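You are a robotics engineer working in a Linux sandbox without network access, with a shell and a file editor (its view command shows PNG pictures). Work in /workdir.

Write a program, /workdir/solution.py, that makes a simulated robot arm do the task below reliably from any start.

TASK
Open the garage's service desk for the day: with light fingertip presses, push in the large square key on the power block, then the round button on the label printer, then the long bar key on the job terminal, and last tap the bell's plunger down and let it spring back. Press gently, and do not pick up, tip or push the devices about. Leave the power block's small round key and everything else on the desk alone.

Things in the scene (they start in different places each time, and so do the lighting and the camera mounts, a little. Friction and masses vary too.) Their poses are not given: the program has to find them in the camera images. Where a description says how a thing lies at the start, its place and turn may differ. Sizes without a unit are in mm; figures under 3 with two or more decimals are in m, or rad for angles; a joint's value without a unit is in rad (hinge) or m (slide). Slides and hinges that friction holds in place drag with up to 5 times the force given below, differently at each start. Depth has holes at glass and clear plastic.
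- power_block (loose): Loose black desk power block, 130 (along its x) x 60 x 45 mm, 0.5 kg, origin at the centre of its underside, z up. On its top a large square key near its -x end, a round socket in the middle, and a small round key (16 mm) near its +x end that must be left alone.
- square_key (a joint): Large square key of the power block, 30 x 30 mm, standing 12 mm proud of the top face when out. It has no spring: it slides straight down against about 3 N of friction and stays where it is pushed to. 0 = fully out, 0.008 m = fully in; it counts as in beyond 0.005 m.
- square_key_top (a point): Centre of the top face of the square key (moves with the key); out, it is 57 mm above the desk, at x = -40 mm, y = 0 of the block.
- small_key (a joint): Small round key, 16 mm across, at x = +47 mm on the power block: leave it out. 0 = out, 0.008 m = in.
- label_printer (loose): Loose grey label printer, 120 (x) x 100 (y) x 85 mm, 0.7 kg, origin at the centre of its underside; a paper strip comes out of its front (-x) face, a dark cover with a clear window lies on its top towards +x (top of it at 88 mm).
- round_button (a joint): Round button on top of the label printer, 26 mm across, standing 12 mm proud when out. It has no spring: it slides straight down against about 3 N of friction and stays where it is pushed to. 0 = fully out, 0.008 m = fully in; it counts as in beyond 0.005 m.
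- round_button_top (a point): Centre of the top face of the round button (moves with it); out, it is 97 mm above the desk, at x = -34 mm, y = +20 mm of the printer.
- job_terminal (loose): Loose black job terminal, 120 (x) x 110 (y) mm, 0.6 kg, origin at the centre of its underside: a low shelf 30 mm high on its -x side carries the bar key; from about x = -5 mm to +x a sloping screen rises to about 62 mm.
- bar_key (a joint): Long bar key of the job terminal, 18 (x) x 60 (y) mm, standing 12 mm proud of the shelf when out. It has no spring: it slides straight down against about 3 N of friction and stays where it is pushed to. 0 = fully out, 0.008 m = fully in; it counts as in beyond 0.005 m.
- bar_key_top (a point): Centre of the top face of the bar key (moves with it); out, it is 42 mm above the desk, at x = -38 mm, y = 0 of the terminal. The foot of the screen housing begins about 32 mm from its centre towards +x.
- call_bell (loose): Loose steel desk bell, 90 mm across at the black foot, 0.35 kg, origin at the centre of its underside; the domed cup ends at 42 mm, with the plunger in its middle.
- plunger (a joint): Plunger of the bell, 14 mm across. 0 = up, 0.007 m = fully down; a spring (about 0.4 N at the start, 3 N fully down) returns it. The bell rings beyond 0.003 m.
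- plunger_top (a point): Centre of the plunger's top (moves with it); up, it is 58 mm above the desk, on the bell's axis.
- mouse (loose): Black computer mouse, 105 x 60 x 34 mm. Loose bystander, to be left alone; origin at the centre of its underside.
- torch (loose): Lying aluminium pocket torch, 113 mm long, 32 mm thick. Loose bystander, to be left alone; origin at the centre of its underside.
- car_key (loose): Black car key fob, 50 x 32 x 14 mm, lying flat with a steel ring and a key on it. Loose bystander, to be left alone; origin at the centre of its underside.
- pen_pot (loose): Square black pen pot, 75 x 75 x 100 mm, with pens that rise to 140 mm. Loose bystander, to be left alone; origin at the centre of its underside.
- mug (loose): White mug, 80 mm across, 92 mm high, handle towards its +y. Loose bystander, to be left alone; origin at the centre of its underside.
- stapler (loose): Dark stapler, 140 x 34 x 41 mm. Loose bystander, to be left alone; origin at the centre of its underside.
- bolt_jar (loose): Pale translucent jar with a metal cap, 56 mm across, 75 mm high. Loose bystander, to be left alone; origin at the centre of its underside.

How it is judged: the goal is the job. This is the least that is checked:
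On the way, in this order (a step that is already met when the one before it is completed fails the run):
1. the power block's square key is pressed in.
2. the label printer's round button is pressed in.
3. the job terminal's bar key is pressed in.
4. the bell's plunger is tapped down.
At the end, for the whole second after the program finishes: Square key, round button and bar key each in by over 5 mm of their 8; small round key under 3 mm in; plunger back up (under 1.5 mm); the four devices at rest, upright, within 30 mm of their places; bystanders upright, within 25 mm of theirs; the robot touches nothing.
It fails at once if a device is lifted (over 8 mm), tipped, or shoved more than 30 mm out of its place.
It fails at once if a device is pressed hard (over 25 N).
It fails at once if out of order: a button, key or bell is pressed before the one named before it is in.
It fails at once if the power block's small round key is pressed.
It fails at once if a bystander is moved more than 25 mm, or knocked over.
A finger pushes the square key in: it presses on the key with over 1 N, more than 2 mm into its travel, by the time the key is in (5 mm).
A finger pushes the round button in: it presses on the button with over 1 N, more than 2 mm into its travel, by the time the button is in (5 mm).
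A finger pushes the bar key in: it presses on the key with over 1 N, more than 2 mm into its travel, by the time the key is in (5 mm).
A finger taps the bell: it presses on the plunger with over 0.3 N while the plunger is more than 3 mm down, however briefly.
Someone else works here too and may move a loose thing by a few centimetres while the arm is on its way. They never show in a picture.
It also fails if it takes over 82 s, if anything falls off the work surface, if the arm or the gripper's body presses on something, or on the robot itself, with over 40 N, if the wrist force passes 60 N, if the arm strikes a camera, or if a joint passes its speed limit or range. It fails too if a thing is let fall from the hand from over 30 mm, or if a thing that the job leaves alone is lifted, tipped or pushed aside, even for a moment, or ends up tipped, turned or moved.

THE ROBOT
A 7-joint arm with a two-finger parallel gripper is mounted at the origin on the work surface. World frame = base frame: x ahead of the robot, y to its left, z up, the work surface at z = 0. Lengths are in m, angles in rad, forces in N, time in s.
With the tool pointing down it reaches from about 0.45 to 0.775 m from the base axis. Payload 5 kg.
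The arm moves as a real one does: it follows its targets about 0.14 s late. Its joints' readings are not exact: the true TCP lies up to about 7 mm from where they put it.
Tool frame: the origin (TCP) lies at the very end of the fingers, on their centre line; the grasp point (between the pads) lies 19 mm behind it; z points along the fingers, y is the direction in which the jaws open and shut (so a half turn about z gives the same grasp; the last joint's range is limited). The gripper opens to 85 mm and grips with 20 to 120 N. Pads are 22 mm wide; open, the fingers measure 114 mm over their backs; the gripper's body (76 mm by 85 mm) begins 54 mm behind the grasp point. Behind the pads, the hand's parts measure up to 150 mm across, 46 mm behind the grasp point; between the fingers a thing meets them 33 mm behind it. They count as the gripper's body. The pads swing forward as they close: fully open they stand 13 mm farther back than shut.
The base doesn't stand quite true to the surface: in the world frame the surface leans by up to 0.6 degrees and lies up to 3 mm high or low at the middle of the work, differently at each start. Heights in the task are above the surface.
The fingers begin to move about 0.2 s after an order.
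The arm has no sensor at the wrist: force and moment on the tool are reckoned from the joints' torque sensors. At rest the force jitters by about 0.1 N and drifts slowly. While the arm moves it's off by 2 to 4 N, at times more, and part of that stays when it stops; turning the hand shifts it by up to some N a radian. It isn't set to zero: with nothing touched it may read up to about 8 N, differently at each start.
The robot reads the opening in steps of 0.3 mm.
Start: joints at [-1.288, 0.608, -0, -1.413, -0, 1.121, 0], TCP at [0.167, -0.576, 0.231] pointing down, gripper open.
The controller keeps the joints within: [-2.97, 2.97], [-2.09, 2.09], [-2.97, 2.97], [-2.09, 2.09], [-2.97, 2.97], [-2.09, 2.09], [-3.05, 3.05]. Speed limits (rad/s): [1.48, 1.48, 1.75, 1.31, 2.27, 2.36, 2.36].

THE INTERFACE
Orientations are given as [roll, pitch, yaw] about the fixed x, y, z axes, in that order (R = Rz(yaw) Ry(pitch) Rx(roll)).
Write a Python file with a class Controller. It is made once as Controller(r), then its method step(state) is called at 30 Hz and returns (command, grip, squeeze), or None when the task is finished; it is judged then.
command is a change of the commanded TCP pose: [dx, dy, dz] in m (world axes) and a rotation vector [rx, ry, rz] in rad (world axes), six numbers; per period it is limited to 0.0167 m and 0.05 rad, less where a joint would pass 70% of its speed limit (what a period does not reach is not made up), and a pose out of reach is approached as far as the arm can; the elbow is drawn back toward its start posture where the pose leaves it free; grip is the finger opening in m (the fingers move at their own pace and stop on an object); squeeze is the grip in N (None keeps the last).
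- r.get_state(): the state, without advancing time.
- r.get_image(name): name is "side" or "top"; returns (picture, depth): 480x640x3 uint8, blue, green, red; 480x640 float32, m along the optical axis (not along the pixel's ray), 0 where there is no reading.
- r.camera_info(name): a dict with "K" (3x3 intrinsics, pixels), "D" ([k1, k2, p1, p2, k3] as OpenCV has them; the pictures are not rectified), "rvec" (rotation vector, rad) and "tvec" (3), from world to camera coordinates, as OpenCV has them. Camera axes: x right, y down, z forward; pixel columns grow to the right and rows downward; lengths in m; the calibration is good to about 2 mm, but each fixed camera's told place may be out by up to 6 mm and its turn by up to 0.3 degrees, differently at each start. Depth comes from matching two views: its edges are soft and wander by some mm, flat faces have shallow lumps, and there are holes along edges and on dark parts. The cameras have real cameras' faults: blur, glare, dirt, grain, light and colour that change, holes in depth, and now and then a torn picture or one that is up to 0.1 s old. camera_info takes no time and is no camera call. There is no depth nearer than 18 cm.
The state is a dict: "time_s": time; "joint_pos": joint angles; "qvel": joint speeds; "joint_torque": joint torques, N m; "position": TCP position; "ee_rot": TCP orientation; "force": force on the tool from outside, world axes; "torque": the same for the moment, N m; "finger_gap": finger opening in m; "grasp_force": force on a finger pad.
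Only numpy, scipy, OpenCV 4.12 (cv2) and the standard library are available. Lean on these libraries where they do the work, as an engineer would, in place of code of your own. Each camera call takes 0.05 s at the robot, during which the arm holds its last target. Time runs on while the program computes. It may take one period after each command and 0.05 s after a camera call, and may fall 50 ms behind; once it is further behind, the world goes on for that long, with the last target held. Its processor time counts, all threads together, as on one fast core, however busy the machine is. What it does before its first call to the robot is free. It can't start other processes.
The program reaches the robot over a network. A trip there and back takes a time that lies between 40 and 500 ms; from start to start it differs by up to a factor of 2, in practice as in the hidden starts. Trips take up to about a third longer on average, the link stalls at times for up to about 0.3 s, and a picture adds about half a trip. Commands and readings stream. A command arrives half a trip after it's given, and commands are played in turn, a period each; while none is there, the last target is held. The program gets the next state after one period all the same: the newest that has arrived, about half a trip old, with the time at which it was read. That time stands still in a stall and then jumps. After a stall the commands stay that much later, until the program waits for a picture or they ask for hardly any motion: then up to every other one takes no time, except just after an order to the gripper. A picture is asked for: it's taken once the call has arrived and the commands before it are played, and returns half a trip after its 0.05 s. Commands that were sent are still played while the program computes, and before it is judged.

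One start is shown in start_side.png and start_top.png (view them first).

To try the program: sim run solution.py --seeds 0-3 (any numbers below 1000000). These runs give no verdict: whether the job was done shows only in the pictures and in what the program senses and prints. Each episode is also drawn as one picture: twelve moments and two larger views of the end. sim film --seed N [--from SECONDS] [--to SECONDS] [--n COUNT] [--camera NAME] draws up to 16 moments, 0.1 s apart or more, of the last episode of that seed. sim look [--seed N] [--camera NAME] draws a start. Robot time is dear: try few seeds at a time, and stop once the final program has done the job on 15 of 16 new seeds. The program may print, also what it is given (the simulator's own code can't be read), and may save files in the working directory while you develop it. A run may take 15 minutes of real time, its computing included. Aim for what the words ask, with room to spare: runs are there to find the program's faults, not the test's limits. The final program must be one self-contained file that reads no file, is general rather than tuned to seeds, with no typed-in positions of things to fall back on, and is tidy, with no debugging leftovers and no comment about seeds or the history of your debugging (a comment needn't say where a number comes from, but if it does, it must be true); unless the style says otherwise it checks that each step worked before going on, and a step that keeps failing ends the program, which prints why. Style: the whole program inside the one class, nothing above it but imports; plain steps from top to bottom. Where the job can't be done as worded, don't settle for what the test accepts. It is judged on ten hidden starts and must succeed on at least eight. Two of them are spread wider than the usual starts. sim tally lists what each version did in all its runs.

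View /workdir/start_side.png

View /workdir/start_top.png

```bash
cd /workdir; ls -la; sim --help; sim run --help; sim look --help; sim film --help; nproc; python3 -c "import cv2,scipy,numpy;print(cv2.__version__,scipy.__version__,numpy.__version__)"; pip list 2>/dev/null
```

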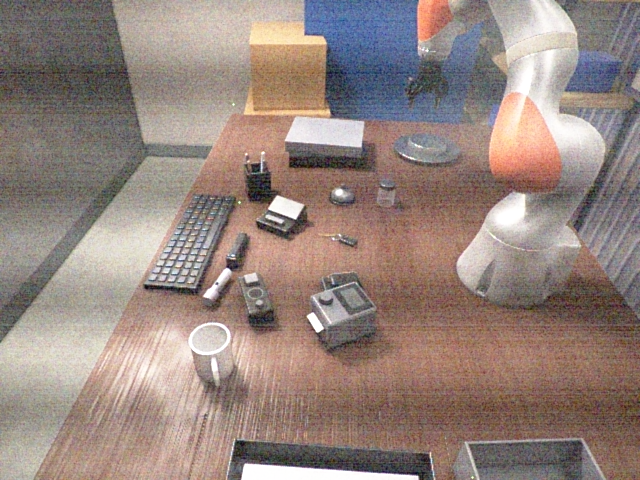

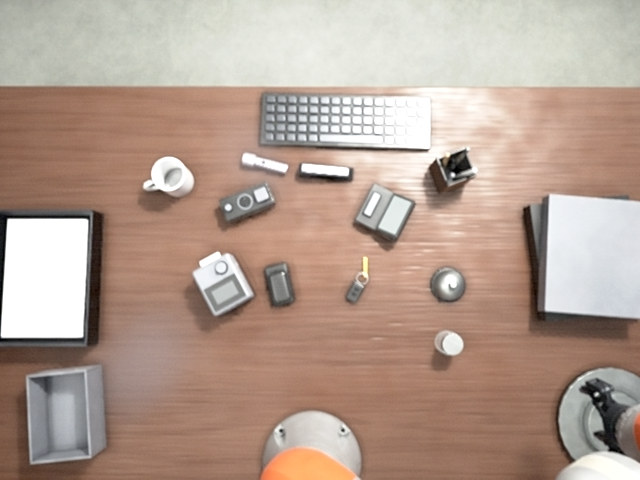

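```text
total 960
drwxr-xr-x  3 agent agent   4096 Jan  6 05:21 .
drwxr-xr-x 23 root  root    4096 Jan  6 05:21 ..
drwxr-xr-x  2 agent agent   4096 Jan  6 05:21 pics
-rw-r--r--  1 agent agent 605416 Jan  1  1970 start_side.png
-rw-r--r--  1 agent agent 362904 Jan  1  1970 start_top.png
usage: sim [-h] {run,look,film,tally} ...

positional arguments:
  {run,look,film,tally}

options:
  -h, --help            show this help message and exit
usage: sim run [-h] [--seeds SEEDS] [--film] program

positional arguments:
  program

options:
  -h, --help     show this help message and exit
  --seeds SEEDS
  --film
usage: sim look [-h] [--seed SEED] [--camera CAMERA]

options:
  -h, --help       show this help message and exit
  --seed SEED
  --camera CAMERA
usage: sim film [-h] [--seed SEED] [--from START] [--to STOP] [--n N]
                [--camera CAMERA]

options:
  -h, --help       show this help message and exit
  --seed SEED
  --from START
  --to STOP
  --n N
  --camera CAMERA
4
4.12.0 1.16.1 2.3.5
```

```bash
cd /workdir; mkdir -p data; cat > grab.py <<'E'
import numpy as np, pickle, time, os
class Controller:
    def __init__(s,r):
        s.r=r
    def step(s,st):
        r=s.r
        d={'st':st,'info':{n:r.camera_info(n) for n in('top','side')},'top':[],'side':[]}
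        for i in range(4):
            for n in('top','side'):
                d[n].append(r.get_image(n))
        print(st, r.get_state()['time_s'])
        print(d['info'])
        k=len(os.listdir('data'))
        pickle.dump(d,open('data/g%03d.pkl'%k,'wb'))
        return None
E
time sim run grab.py --seeds 0-3; ls data pics; sim tally
```

```text
seed 0: ran (2.31 s)
  peaks (forces smoothed over 0.04 s; joint_speed as a share of its limit): {'wrist_N': 0.03, 'joint_speed': 0.0}
  printed:
    {'time_s': 0.0, 'joint_pos': array([-1.28801601e+00,  6.07791304e-01,  3.06248716e-05, -1.41319353e+00,
           -2.00019553e-07,  1.12055851e+00,  3.02106847e-05]), 'qvel': array([-0.00361526, -0.00180557, -0.00309474, -0.00036163,  0.0019038 ,
            0.00605667,  0.00074839]), 'joint_torque': array([ -1.38551109, -59.41503423,  -1.59730788,  25.07135178,
            -1.06096978,  -0.27817159,   0.10046657]), 'position': array([ 0.16743373, -0.57616923,  0.23132864]), 'ee_rot': array([-3.14157534e+00, -4.93118636e-05, -1.28802100e+00]), 'force': array([ 1.71527635,  1.34599709, -2.13010431]), 'torque': array([ 0.22568864, -0.19006967,  0.06089779]), 'grasp_force': 0.0, 'finger_gap': 0.085424} 0.9833
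    {'top': {'K': array([[537.22,   0.  , 319.5 ],
           [  0.  , 537.22, 239.5 ],
           [  0.  ,   0.  ,   1.  ]]), 'D': array([0., 0., 0., 0., 0.]), 'rvec': array([ 2.16332115, -2.17967341,  0.0983755 ]), 'tvec': array([-0.0176287 ,  0.54094128,  1.31217843])}, 'side': {'K': array([[436.26,   0.  , 310.1 ],
           [  0.  , 435.13, 241.93],
           [  0.  ,   0.  ,   1.  ]]), 'D': array([-0.05142,  0.05377, -0.00019,  0.00067, -0.01749]), 'rvec': array([ 0.09203798, -2.79822798,  1.40129718]), 'tvec': array([0.5327235 , 0.10527268, 1.16281134])}}
seed 1: ran (2.36 s)
  peaks (forces smoothed over 0.04 s; joint_speed as a share of its limit): {'wrist_N': 0.03, 'joint_speed': 0.0}
  printed:
    {'time_s': 0.0, 'joint_pos': array([-1.28799658e+00,  6.07809057e-01,  3.78413958e-06, -1.41321270e+00,
            5.28460522e-06,  1.12060961e+00, -8.12025268e-06]), 'qvel': array([-0.00325438, -0.00036192,  0.00367073,  0.00225765,  0.00274056,
            0.00228224,  0.00136869]), 'joint_torque': array([ 1.11979661e+00, -5.85407699e+01,  3.50535528e-01,  2.33423129e+01,
           -4.58327199e-01,  3.44205941e-01,  8.13551768e-03]), 'position': array([ 0.16742432, -0.5761442 ,  0.23131109]), 'ee_rot': array([-3.14158573e+00,  3.87122536e-05, -1.28798765e+00]), 'force': array([-0.33850603, -2.6740464 , -0.58680321]), 'torque': array([-0.01626226, -0.00015405, -0.02442224]), 'grasp_force': 0.0, 'finger_gap': 0.085424} 1.0333
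    {'top': {'K': array([[537.22,   0.  , 319.5 ],
           [  0.  , 537.22, 239.5 ],
           [  0.  ,   0.  ,   1.  ]]), 'D': array([0., 0., 0., 0., 0.]), 'rvec': array([ 2.15016001, -2.19413233,  0.10096256]), 'tvec': array([0.00461241, 0.53680039, 1.33175023])}, 'side': {'K': array([[436.26,   0.  , 310.1 ],
           [  0.  , 435.13, 241.93],
           [  0.  ,   0.  ,   1.  ]]), 'D': array([-0.05142,  0.05377, -0.00019,  0.00067, -0.01749]), 'rvec': array([ 0.03217883, -2.79225879,  1.39398162]), 'tvec': array([0.5331588 , 0.07616204, 1.18620709])}}
seed 2: ran (2.48 s)
  peaks (forces smoothed over 0.04 s; joint_speed as a share of its limit): {'wrist_N': 0.03, 'joint_speed': 0.0}
  printed:
    {'time_s': 0.0, 'joint_pos': array([-1.28797037e+00,  6.07809632e-01,  1.59849362e-05, -1.41319545e+00,
           -1.55616983e-05,  1.12062514e+00,  4.79289915e-06]), 'qvel': array([ 0.00226925,  0.00131331,  0.00240407, -0.00276341,  0.00170996,
            0.00095943,  0.00054163]), 'joint_torque': array([-1.64776467e-01, -5.92691347e+01, -6.01972150e-01,  2.47214732e+01,
           -7.83090413e-01, -5.82310821e-03, -1.76494938e-02]), 'position': array([ 0.16744162, -0.57614276,  0.23131695]), 'ee_rot': array([ 3.14158777e+00,  3.75716059e-05, -1.28795527e+00]), 'force': array([-0.14568731,  0.12456272, -2.19814525]), 'torque': array([ 0.02700377, -0.16671629, -0.01414638]), 'grasp_force': 0.0, 'finger_gap': 0.085424} 1.15
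    {'top': {'K': array([[537.22,   0.  , 319.5 ],
           [  0.  , 537.22, 239.5 ],
           [  0.  ,   0.  ,   1.  ]]), 'D': array([0., 0., 0., 0., 0.]), 'rvec': array([ 2.19381467, -2.16033137,  0.12717143]), 'tvec': array([-0.02935539,  0.54297806,  1.33200853])}, 'side': {'K': array([[436.26,   0.  , 310.1 ],
           [  0.  , 435.13, 241.93],
           [  0.  ,   0.  ,   1.  ]]), 'D': array([-0.05142,  0.05377, -0.00019,  0.00067, -0.01749]), 'rvec': array([ 0.09253681, -2.79255799,  1.37246476]), 'tvec': array([0.54813105, 0.10091535, 1.18975214])}}
seed 3: ran (2.26 s)
  peaks (forces smoothed over 0.04 s; joint_speed as a share of its limit): {'wrist_N': 0.03, 'joint_speed': 0.0}
  printed:
    {'time_s': 0.0, 'joint_pos': array([-1.28798941e+00,  6.07806167e-01, -3.20265167e-06, -1.41319754e+00,
            3.13352751e-05,  1.12059956e+00,  1.08745404e-05]), 'qvel': array([ 3.12605856e-04,  2.27591227e-03, -7.65321731e-04, -2.38553450e-03,
            7.75863643e-05, -3.68897727e-03,  6.78536047e-05]), 'joint_torque': array([-1.39778786e+00, -5.69723886e+01, -1.40067976e+00,  2.32315993e+01,
           -8.33709096e-01, -3.45216022e-03,  8.96751843e-02]), 'position': array([ 0.16743434, -0.57615228,  0.23131828]), 'ee_rot': array([-3.14156627e+00,  1.06183061e-05, -1.28801655e+00]), 'force': array([1.05818264, 0.91717934, 1.89858606]), 'torque': array([-0.02177605, -0.07725836,  0.04106004]), 'grasp_force': 0.0, 'finger_gap': 0.085424} 0.9417
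    {'top': {'K': array([[537.22,   0.  , 319.5 ],
           [  0.  , 537.22, 239.5 ],
           [  0.  ,   0.  ,   1.  ]]), 'D': array([0., 0., 0., 0., 0.]), 'rvec': array([ 2.19955066, -2.14938908,  0.07727822]), 'tvec': array([-0.0078999 ,  0.51897931,  1.34051725])}, 'side': {'K': array([[436.26,   0.  , 310.1 ],
           [  0.  , 435.13, 241.93],
           [  0.  ,   0.  ,   1.  ]]), 'D': array([-0.05142,  0.05377, -0.00019,  0.00067, -0.01749]), 'rvec': array([ 0.07261591, -2.76205358,  1.43726793]), 'tvec': array([0.51784542, 0.11074068, 1.17282975])}}
4 run
data:
g000.pkl
g001.pkl
g002.pkl
g003.pkl

pics:
version 1, grab.py: 4 runs, on seeds 0-3; peak wrist force 0 N, highest fall 0 mm, largest shift of a thing to be left alone 0 mm
The program as it stands hasn't run.

real	0m8.454s
user	0m0.022s
sys	0m0.009s
```

```bash
cd /workdir; cat > viz.py <<'E'
import numpy as np, pickle, cv2, sys
def cloud(info,dep):
    K,D=info['K'],info['D'];R=cv2.Rodrigues(info['rvec'])[0];t=info['tvec']
    u,v=np.meshgrid(np.arange(640.),np.arange(480.))
    n=cv2.undistortPoints(np.stack([u,v],-1).reshape(-1,1,2),K,D).reshape(480,640,2)
    P=np.dstack([n*dep[...,None],dep]); return (P-t)@R
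if __name__=='__main__':
  for k in map(int,sys.argv[1:]):
    d=pickle.load(open('data/g%03d.pkl'%k,'rb'))
    for n,(x0,x1,y0,y1) in(('top',(130,510,120,390)),('side',(160,440,140,400))):
        im,dep=d[n][0]
        W=cloud(d['info'][n],dep); z=W[...,2]
        R=cv2.Rodrigues(d['info'][n]['rvec'])[0];print(n,-R.T@d['info'][n]['tvec'])
        c=cv2.applyColorMap(np.clip((z+.01)/.12*255,0,255).astype(np.uint8),cv2.COLORMAP_TURBO);c[dep==0]=255
        o=np.vstack([im[y0:y1,x0:x1],c[y0:y1,x0:x1]]) if n=='top' else np.hstack([im[y0:y1,x0:x1],c[y0:y1,x0:x1]])
        cv2.imwrite('pics/v_%s%d.png'%(n,k),cv2.resize(o,None,fx=3,fy=3,interpolation=cv2.INTER_CUBIC))
E
python3 viz.py 0 1 2 3
```

View /workdir/pics/v_top0.png

View /workdir/pics/v_side0.png

View /workdir/pics/v_top1.png

View /workdir/pics/v_top2.png

```text
top [ 0.40812339 -0.01166466  1.37829157]
side [0.4668488  0.92349843 0.76495742]
top [ 4.06363064e-01 -4.71707181e-04  1.38014582e+00]
side [0.48932586 0.91453205 0.80643229]
top [ 0.41510316 -0.02597523  1.35711279]
side [0.49502819 0.89756146 0.77222885]
top [ 0.40876079 -0.00709452  1.3764443 ]
side [0.50091191 0.91660141 0.7785084 ]
```

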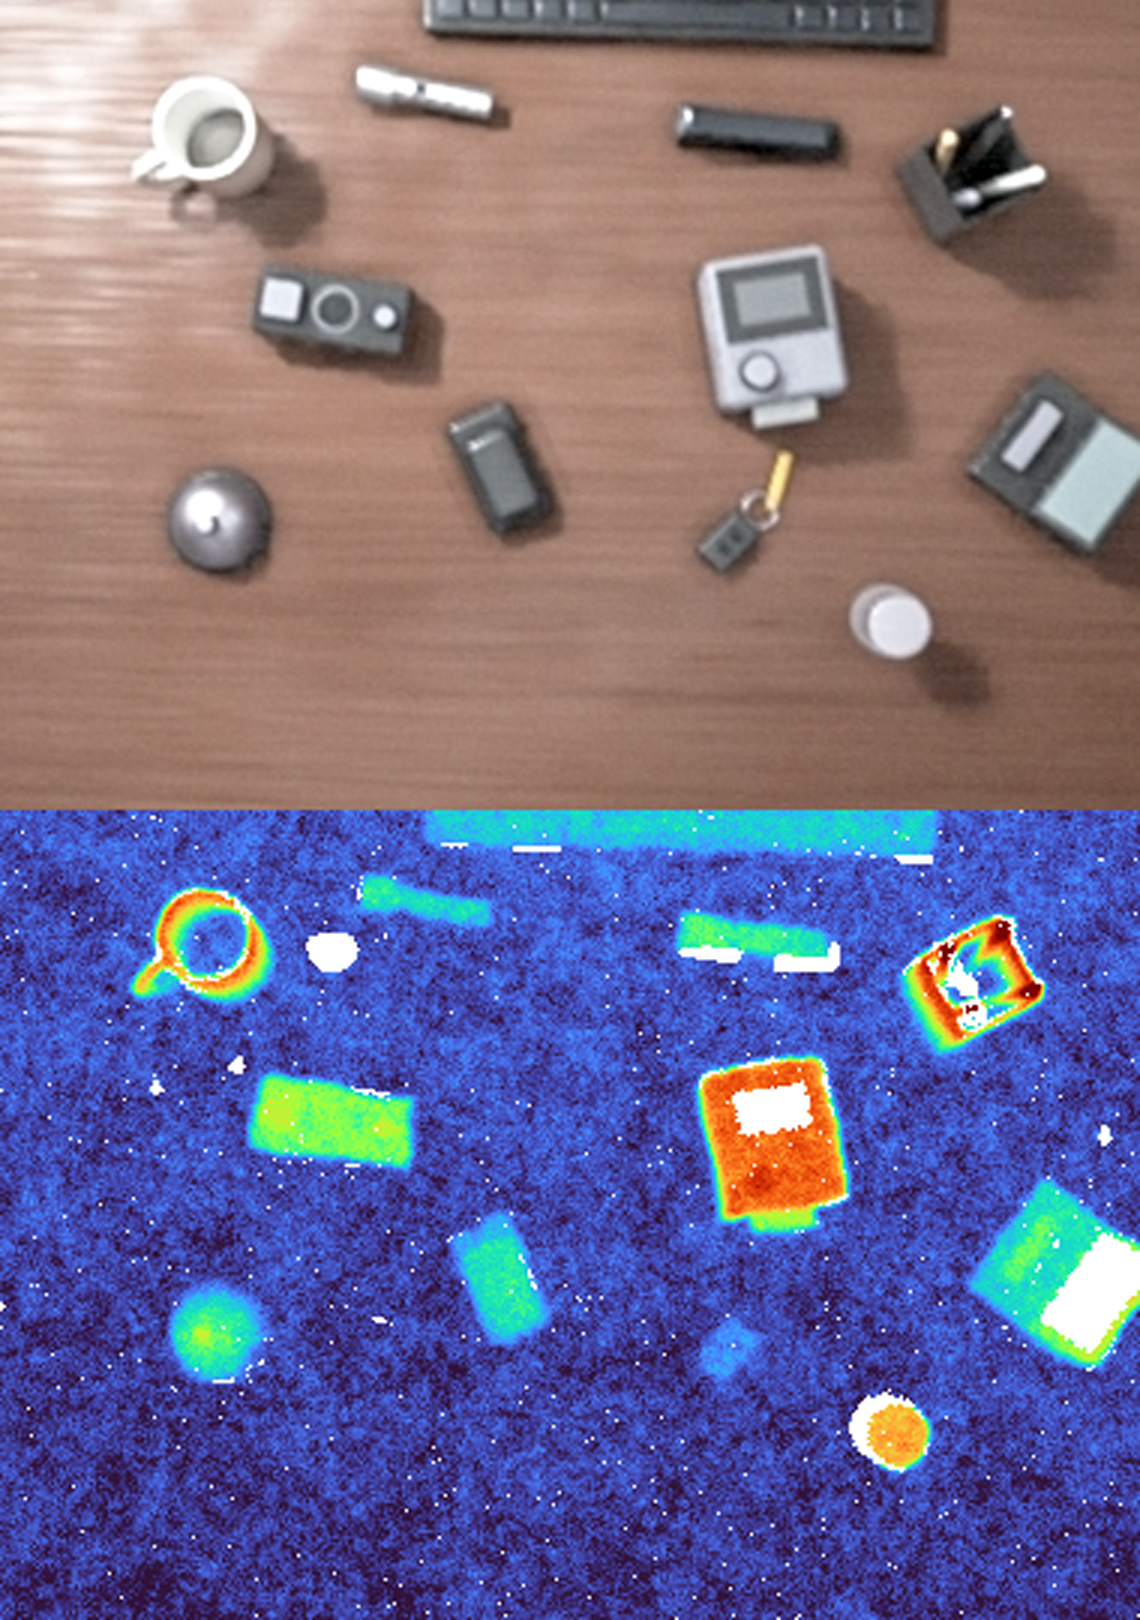

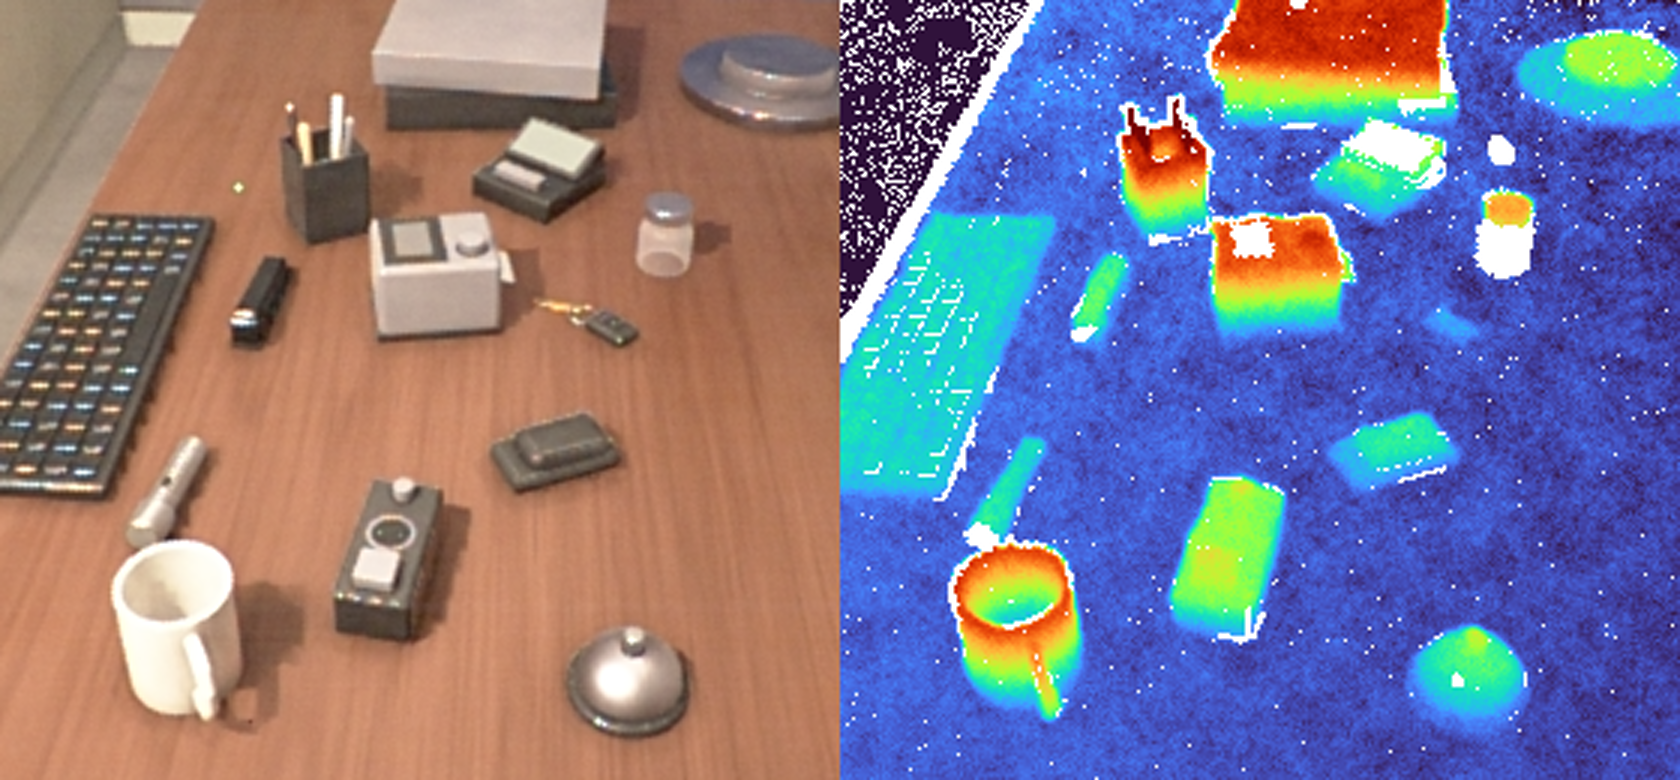

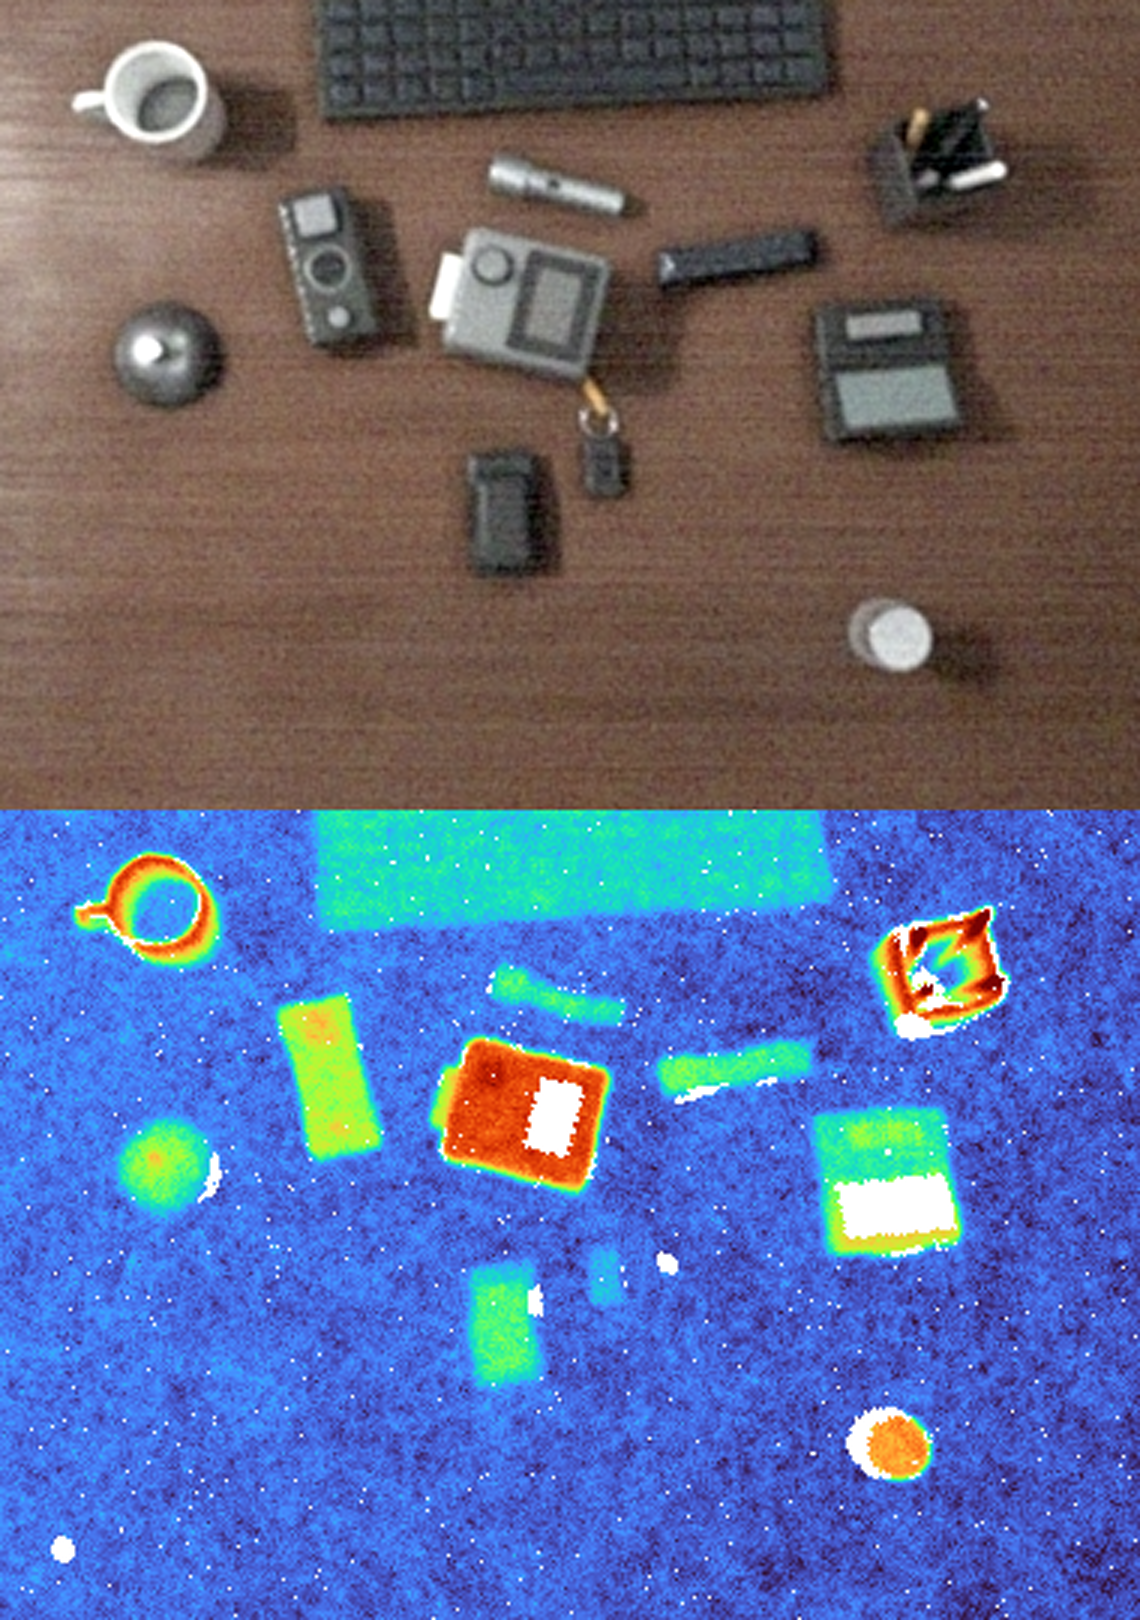

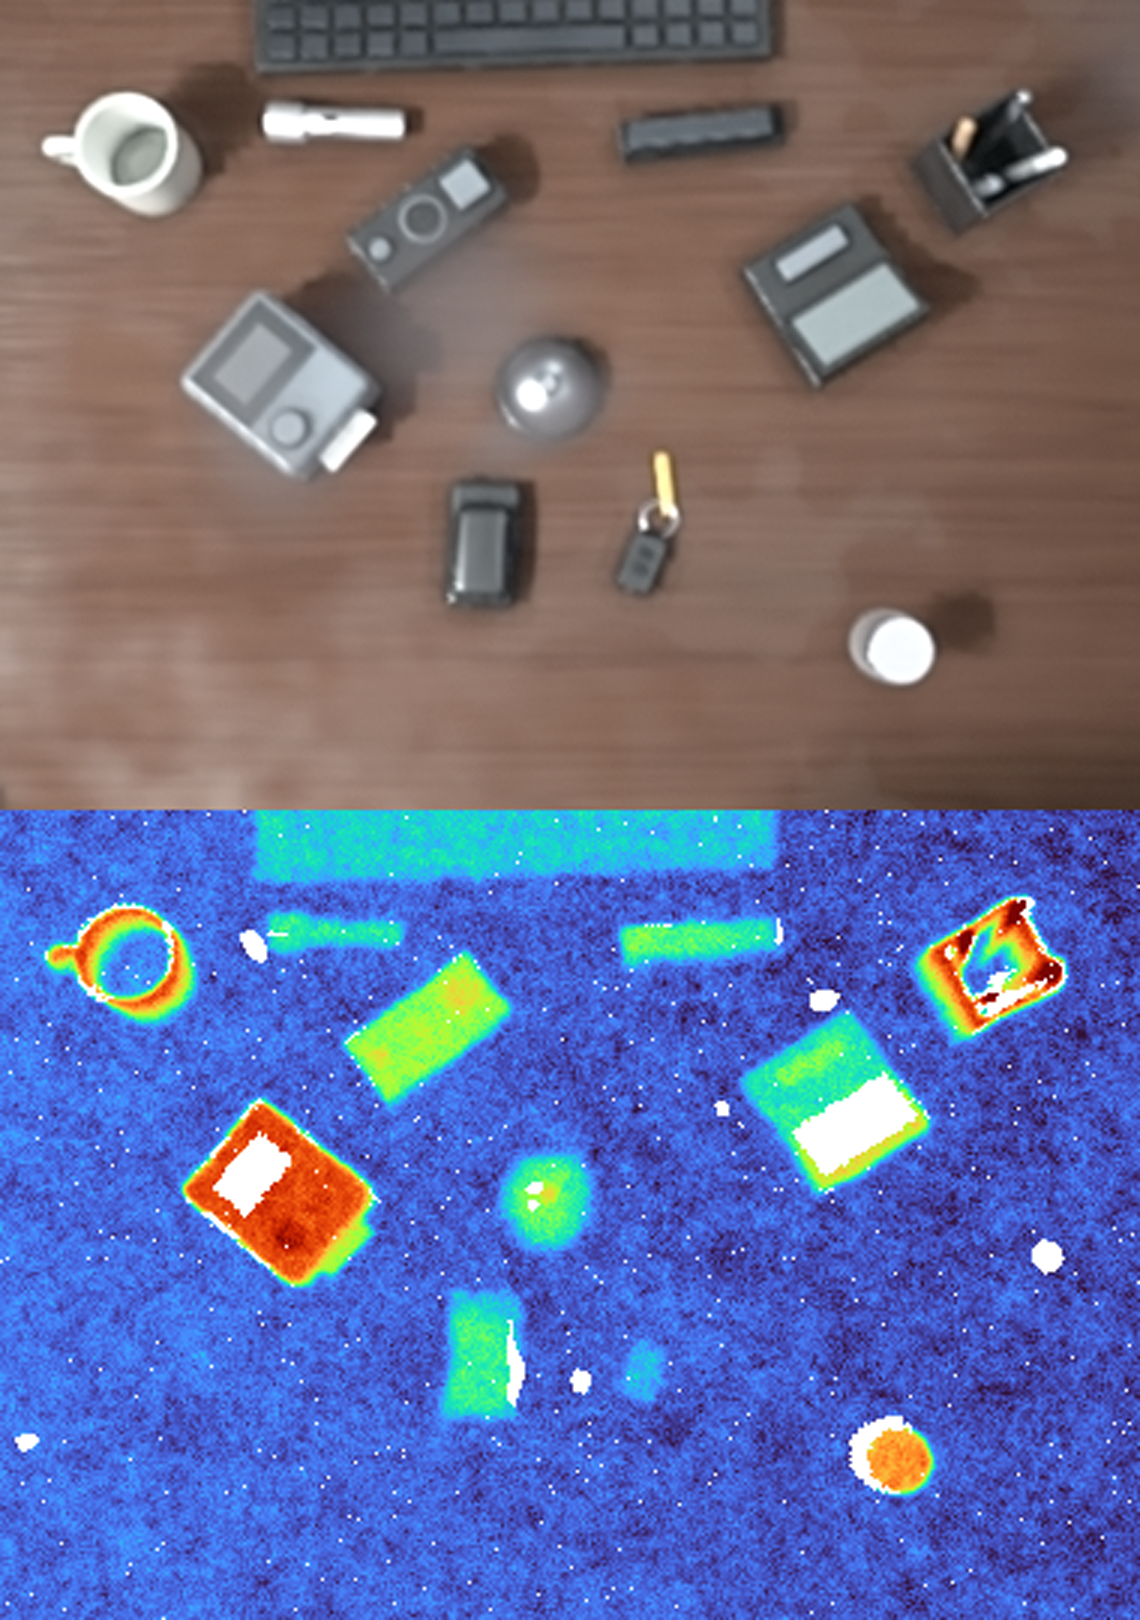

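```bash
cd /workdir; cat > proto.py <<'E'
import numpy as np, pickle, cv2, sys, time, warnings
warnings.simplefilter('ignore')
from viz import cloud
def height(name,x,y):
    box=lambda cx,cy,a,b:(abs(x-cx)<=a/2)&(abs(y-cy)<=b/2)
    disc=lambda cx,cy,d:np.hypot(x-cx,y-cy)<=d/2
    if name=='block': return np.select([box(-40,0,30,30)|disc(47,0,16),box(0,0,130,60)],[57,45],0.)
    if name=='printer': return np.select([disc(-34,20,26),box(0,0,120,100),box(-68,0,16,54)],[97,86,55],0.)
    if name=='terminal': return np.select([box(-38,0,18,60),box(27.5,0,65,110),box(0,0,120,110)],[42,36+(x+5)*.4,30],0.)
    r=np.hypot(x,y)
    return np.select([r<7,r<42,r<45],[58,8+34*np.sqrt(np.clip(1-(r/42)**2,0,1)),8],0.)
def plane(W,ok):
    m=ok&(W[...,0]>.25)&(W[...,0]<.8)&(abs(W[...,1])<.5)&(abs(W[...,2])<.03)
    P=W[m][::5];A=np.c_[P[:,:2],np.ones(len(P))];c=np.array([0,0,np.median(P[:,2])])
    for tol in(.015,.01,.007,.007):
        k=abs(A@c-P[:,2])<tol;c=np.linalg.lstsq(A[k],P[k,2],rcond=None)[0]
    return c
G=.004;X0,Y0=.25,-.6;NX,NY=175,300
def hmap(W,ok,c):
    P=W[ok];h=P[:,2]-P[:,:2]@c[:2]-c[2]
    i=np.round((P[:,0]-X0)/G).astype(int);j=np.round((P[:,1]-Y0)/G).astype(int)
    m=(i>=0)&(i<NX)&(j>=0)&(j<NY)
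    H=np.full((NX,NY),-1.);np.maximum.at(H,(i[m],j[m]),h[m])
    return (np.clip(H*1000,0,120)).astype(np.float32),(H>-.5).astype(np.float32)
def coarse(H,V,name):
    g=np.arange(-23,24)*G*1000;x,y=np.meshgrid(g,g,indexing='ij');best=[]
    for a in np.radians(np.arange(0,360,7.5) if name!='bell' else [0]):
        T=height(name,x*np.cos(a)+y*np.sin(a),-x*np.sin(a)+y*np.cos(a)).astype(np.float32)
        M=cv2.dilate((T>0).astype(np.float32),cv2.getStructuringElement(cv2.MORPH_ELLIPSE,(7,7)))
        T=cv2.GaussianBlur(T,(0,0),.8)
        f=lambda I,K:cv2.filter2D(I,-1,K,borderType=cv2.BORDER_CONSTANT)
        n=f(V,M);E=(f(V*H*H,M)-2*f(V*H,M*T)+f(V,M*T*T))/np.maximum(n,1)
        E[n<.5*M.sum()]=1e9
        i,j=np.unravel_index(E.argmin(),E.shape);best.append((np.sqrt(E[i,j]),X0+i*G,Y0+j*G,a))
    best.sort();b=best[0]
    far=[e for e in best if abs((e[3]-b[3]+np.pi)%(2*np.pi)-np.pi)>1]
    E2=E.copy();E2[max(0,int((b[1]-X0)/G)-12):int((b[1]-X0)/G)+12,int((b[2]-Y0)/G)-12:int((b[2]-Y0)/G)+12]=1e9
    return b,(far[0][0] if far else 0),np.sqrt(E2.min())
def dep_mean(fr):
    D=np.array([f[1] for f in fr]);n=(D>0).sum(0);return D.sum(0)/np.maximum(n,1)
def proj(info,P):
    return cv2.projectPoints(P.reshape(-1,3),info['rvec'],info['tvec'],info['K'],info['D'])[0].reshape(P.shape[:-1]+(2,)).astype(np.float32)
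if __name__=='__main__':
  rows=[]
  for k in range(4):
    d=pickle.load(open('data/g%03d.pkl'%k,'rb'))
    D=np.array([f[1] for f in d['top']]);print('temporal',np.nanmedian(np.std(D,0)))
    dep=dep_mean(d['top']);W=cloud(d['info']['top'],dep);c=plane(W,dep>0)
    print('resid',np.median(abs(W[...,2]-W[...,:2]@c[:2]-c[2])[200:350,200:450])*1.48)
    ds=dep_mean(d['side']);print(c,plane(cloud(d['info']['side'],ds),ds>0))
    H,V=hmap(W,dep>0,c);im=np.mean([f[0] for f in d['top']],0).astype(np.uint8);row=[]
    for name,z in(('block',.05),('printer',.09),('terminal',.04),('bell',.04)):
        t=time.time();b,f,o=coarse(H,V,name);print(name,np.round(b,3),round(f,1),round(o,1),round(time.time()-t,2))
        g=np.arange(-90,90,.5)/1000;x,y=np.meshgrid(g,-g);a=b[3]
        P=np.dstack([b[1]+x*np.cos(a)-y*np.sin(a),b[2]+x*np.sin(a)+y*np.cos(a),x*0]);P[...,2]=z+P[...,:2]@c[:2]+c[2]
        o=cv2.remap(im,proj(d['info']['top'],P),None,cv2.INTER_CUBIC);o[::40,::4]=(0,255,0);o[::4,::40]=(0,255,0);row.append(o)
    rows.append(np.hstack(row))
  cv2.imwrite('pics/o.png',np.vstack(rows))
E
python3 proto.py
```

View /workdir/pics/o.png

```text
temporal 0.0031761786
resid 0.00274977624718395
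[ 0.00926883 -0.00084004 -0.00551974] [ 0.01024935 -0.00281392 -0.00381425]
block [6.477 0.554 0.204 4.581] 7.1 18.0 0.5
printer [13.3    0.546 -0.164  0.131] 16.2 29.0 0.5
terminal [ 7.733  0.442 -0.412  4.058] 14.4 15.3 0.53
bell [3.117 0.374 0.3   0.   ] 0 10.1 0.01
temporal 0.003223727
resid 0.0028712412201552006
[0.00468711 0.00748715 0.00244287] [ 0.00675715  0.00851501 -0.00498985]
block [5.877 0.618 0.184 3.403] 6.6 16.7 0.51
printer [11.353  0.586  0.016  4.451] 16.1 25.0 0.49
terminal [ 6.173  0.538 -0.288  3.272] 13.8 18.6 0.5
bell [3.252 0.542 0.32  0.   ] 0 9.4 0.01
temporal 0.003137148
resid 0.002827172128968011
[0.00037109 0.00705569 0.00292576] [-3.77500880e-03  7.47160947e-03 -1.73624326e-05]
block [7.706 0.658 0.096 2.225] 8.3 18.0 0.51
printer [12.777  0.518  0.212  0.916] 14.1 26.1 0.51
terminal [ 5.795  0.598 -0.244  3.665] 13.6 16.4 0.5
bell [ 3.718  0.518 -0.004  0.   ] 0 10.4 0.01
temporal 0.0031961813
resid 0.002734944016093804
[-0.00904951  0.00435415  0.00645803] [-0.01088312 -0.001542    0.00378477]
block [9.221 0.418 0.416 4.058] 9.8 15.9 0.51
printer [11.559  0.546 -0.072  4.32 ] 17.3 26.1 0.51
terminal [6.038 0.57  0.208 5.89 ] 14.1 17.1 0.52
bell [ 3.165  0.554 -0.368  0.   ] 0 9.8 0.01
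```

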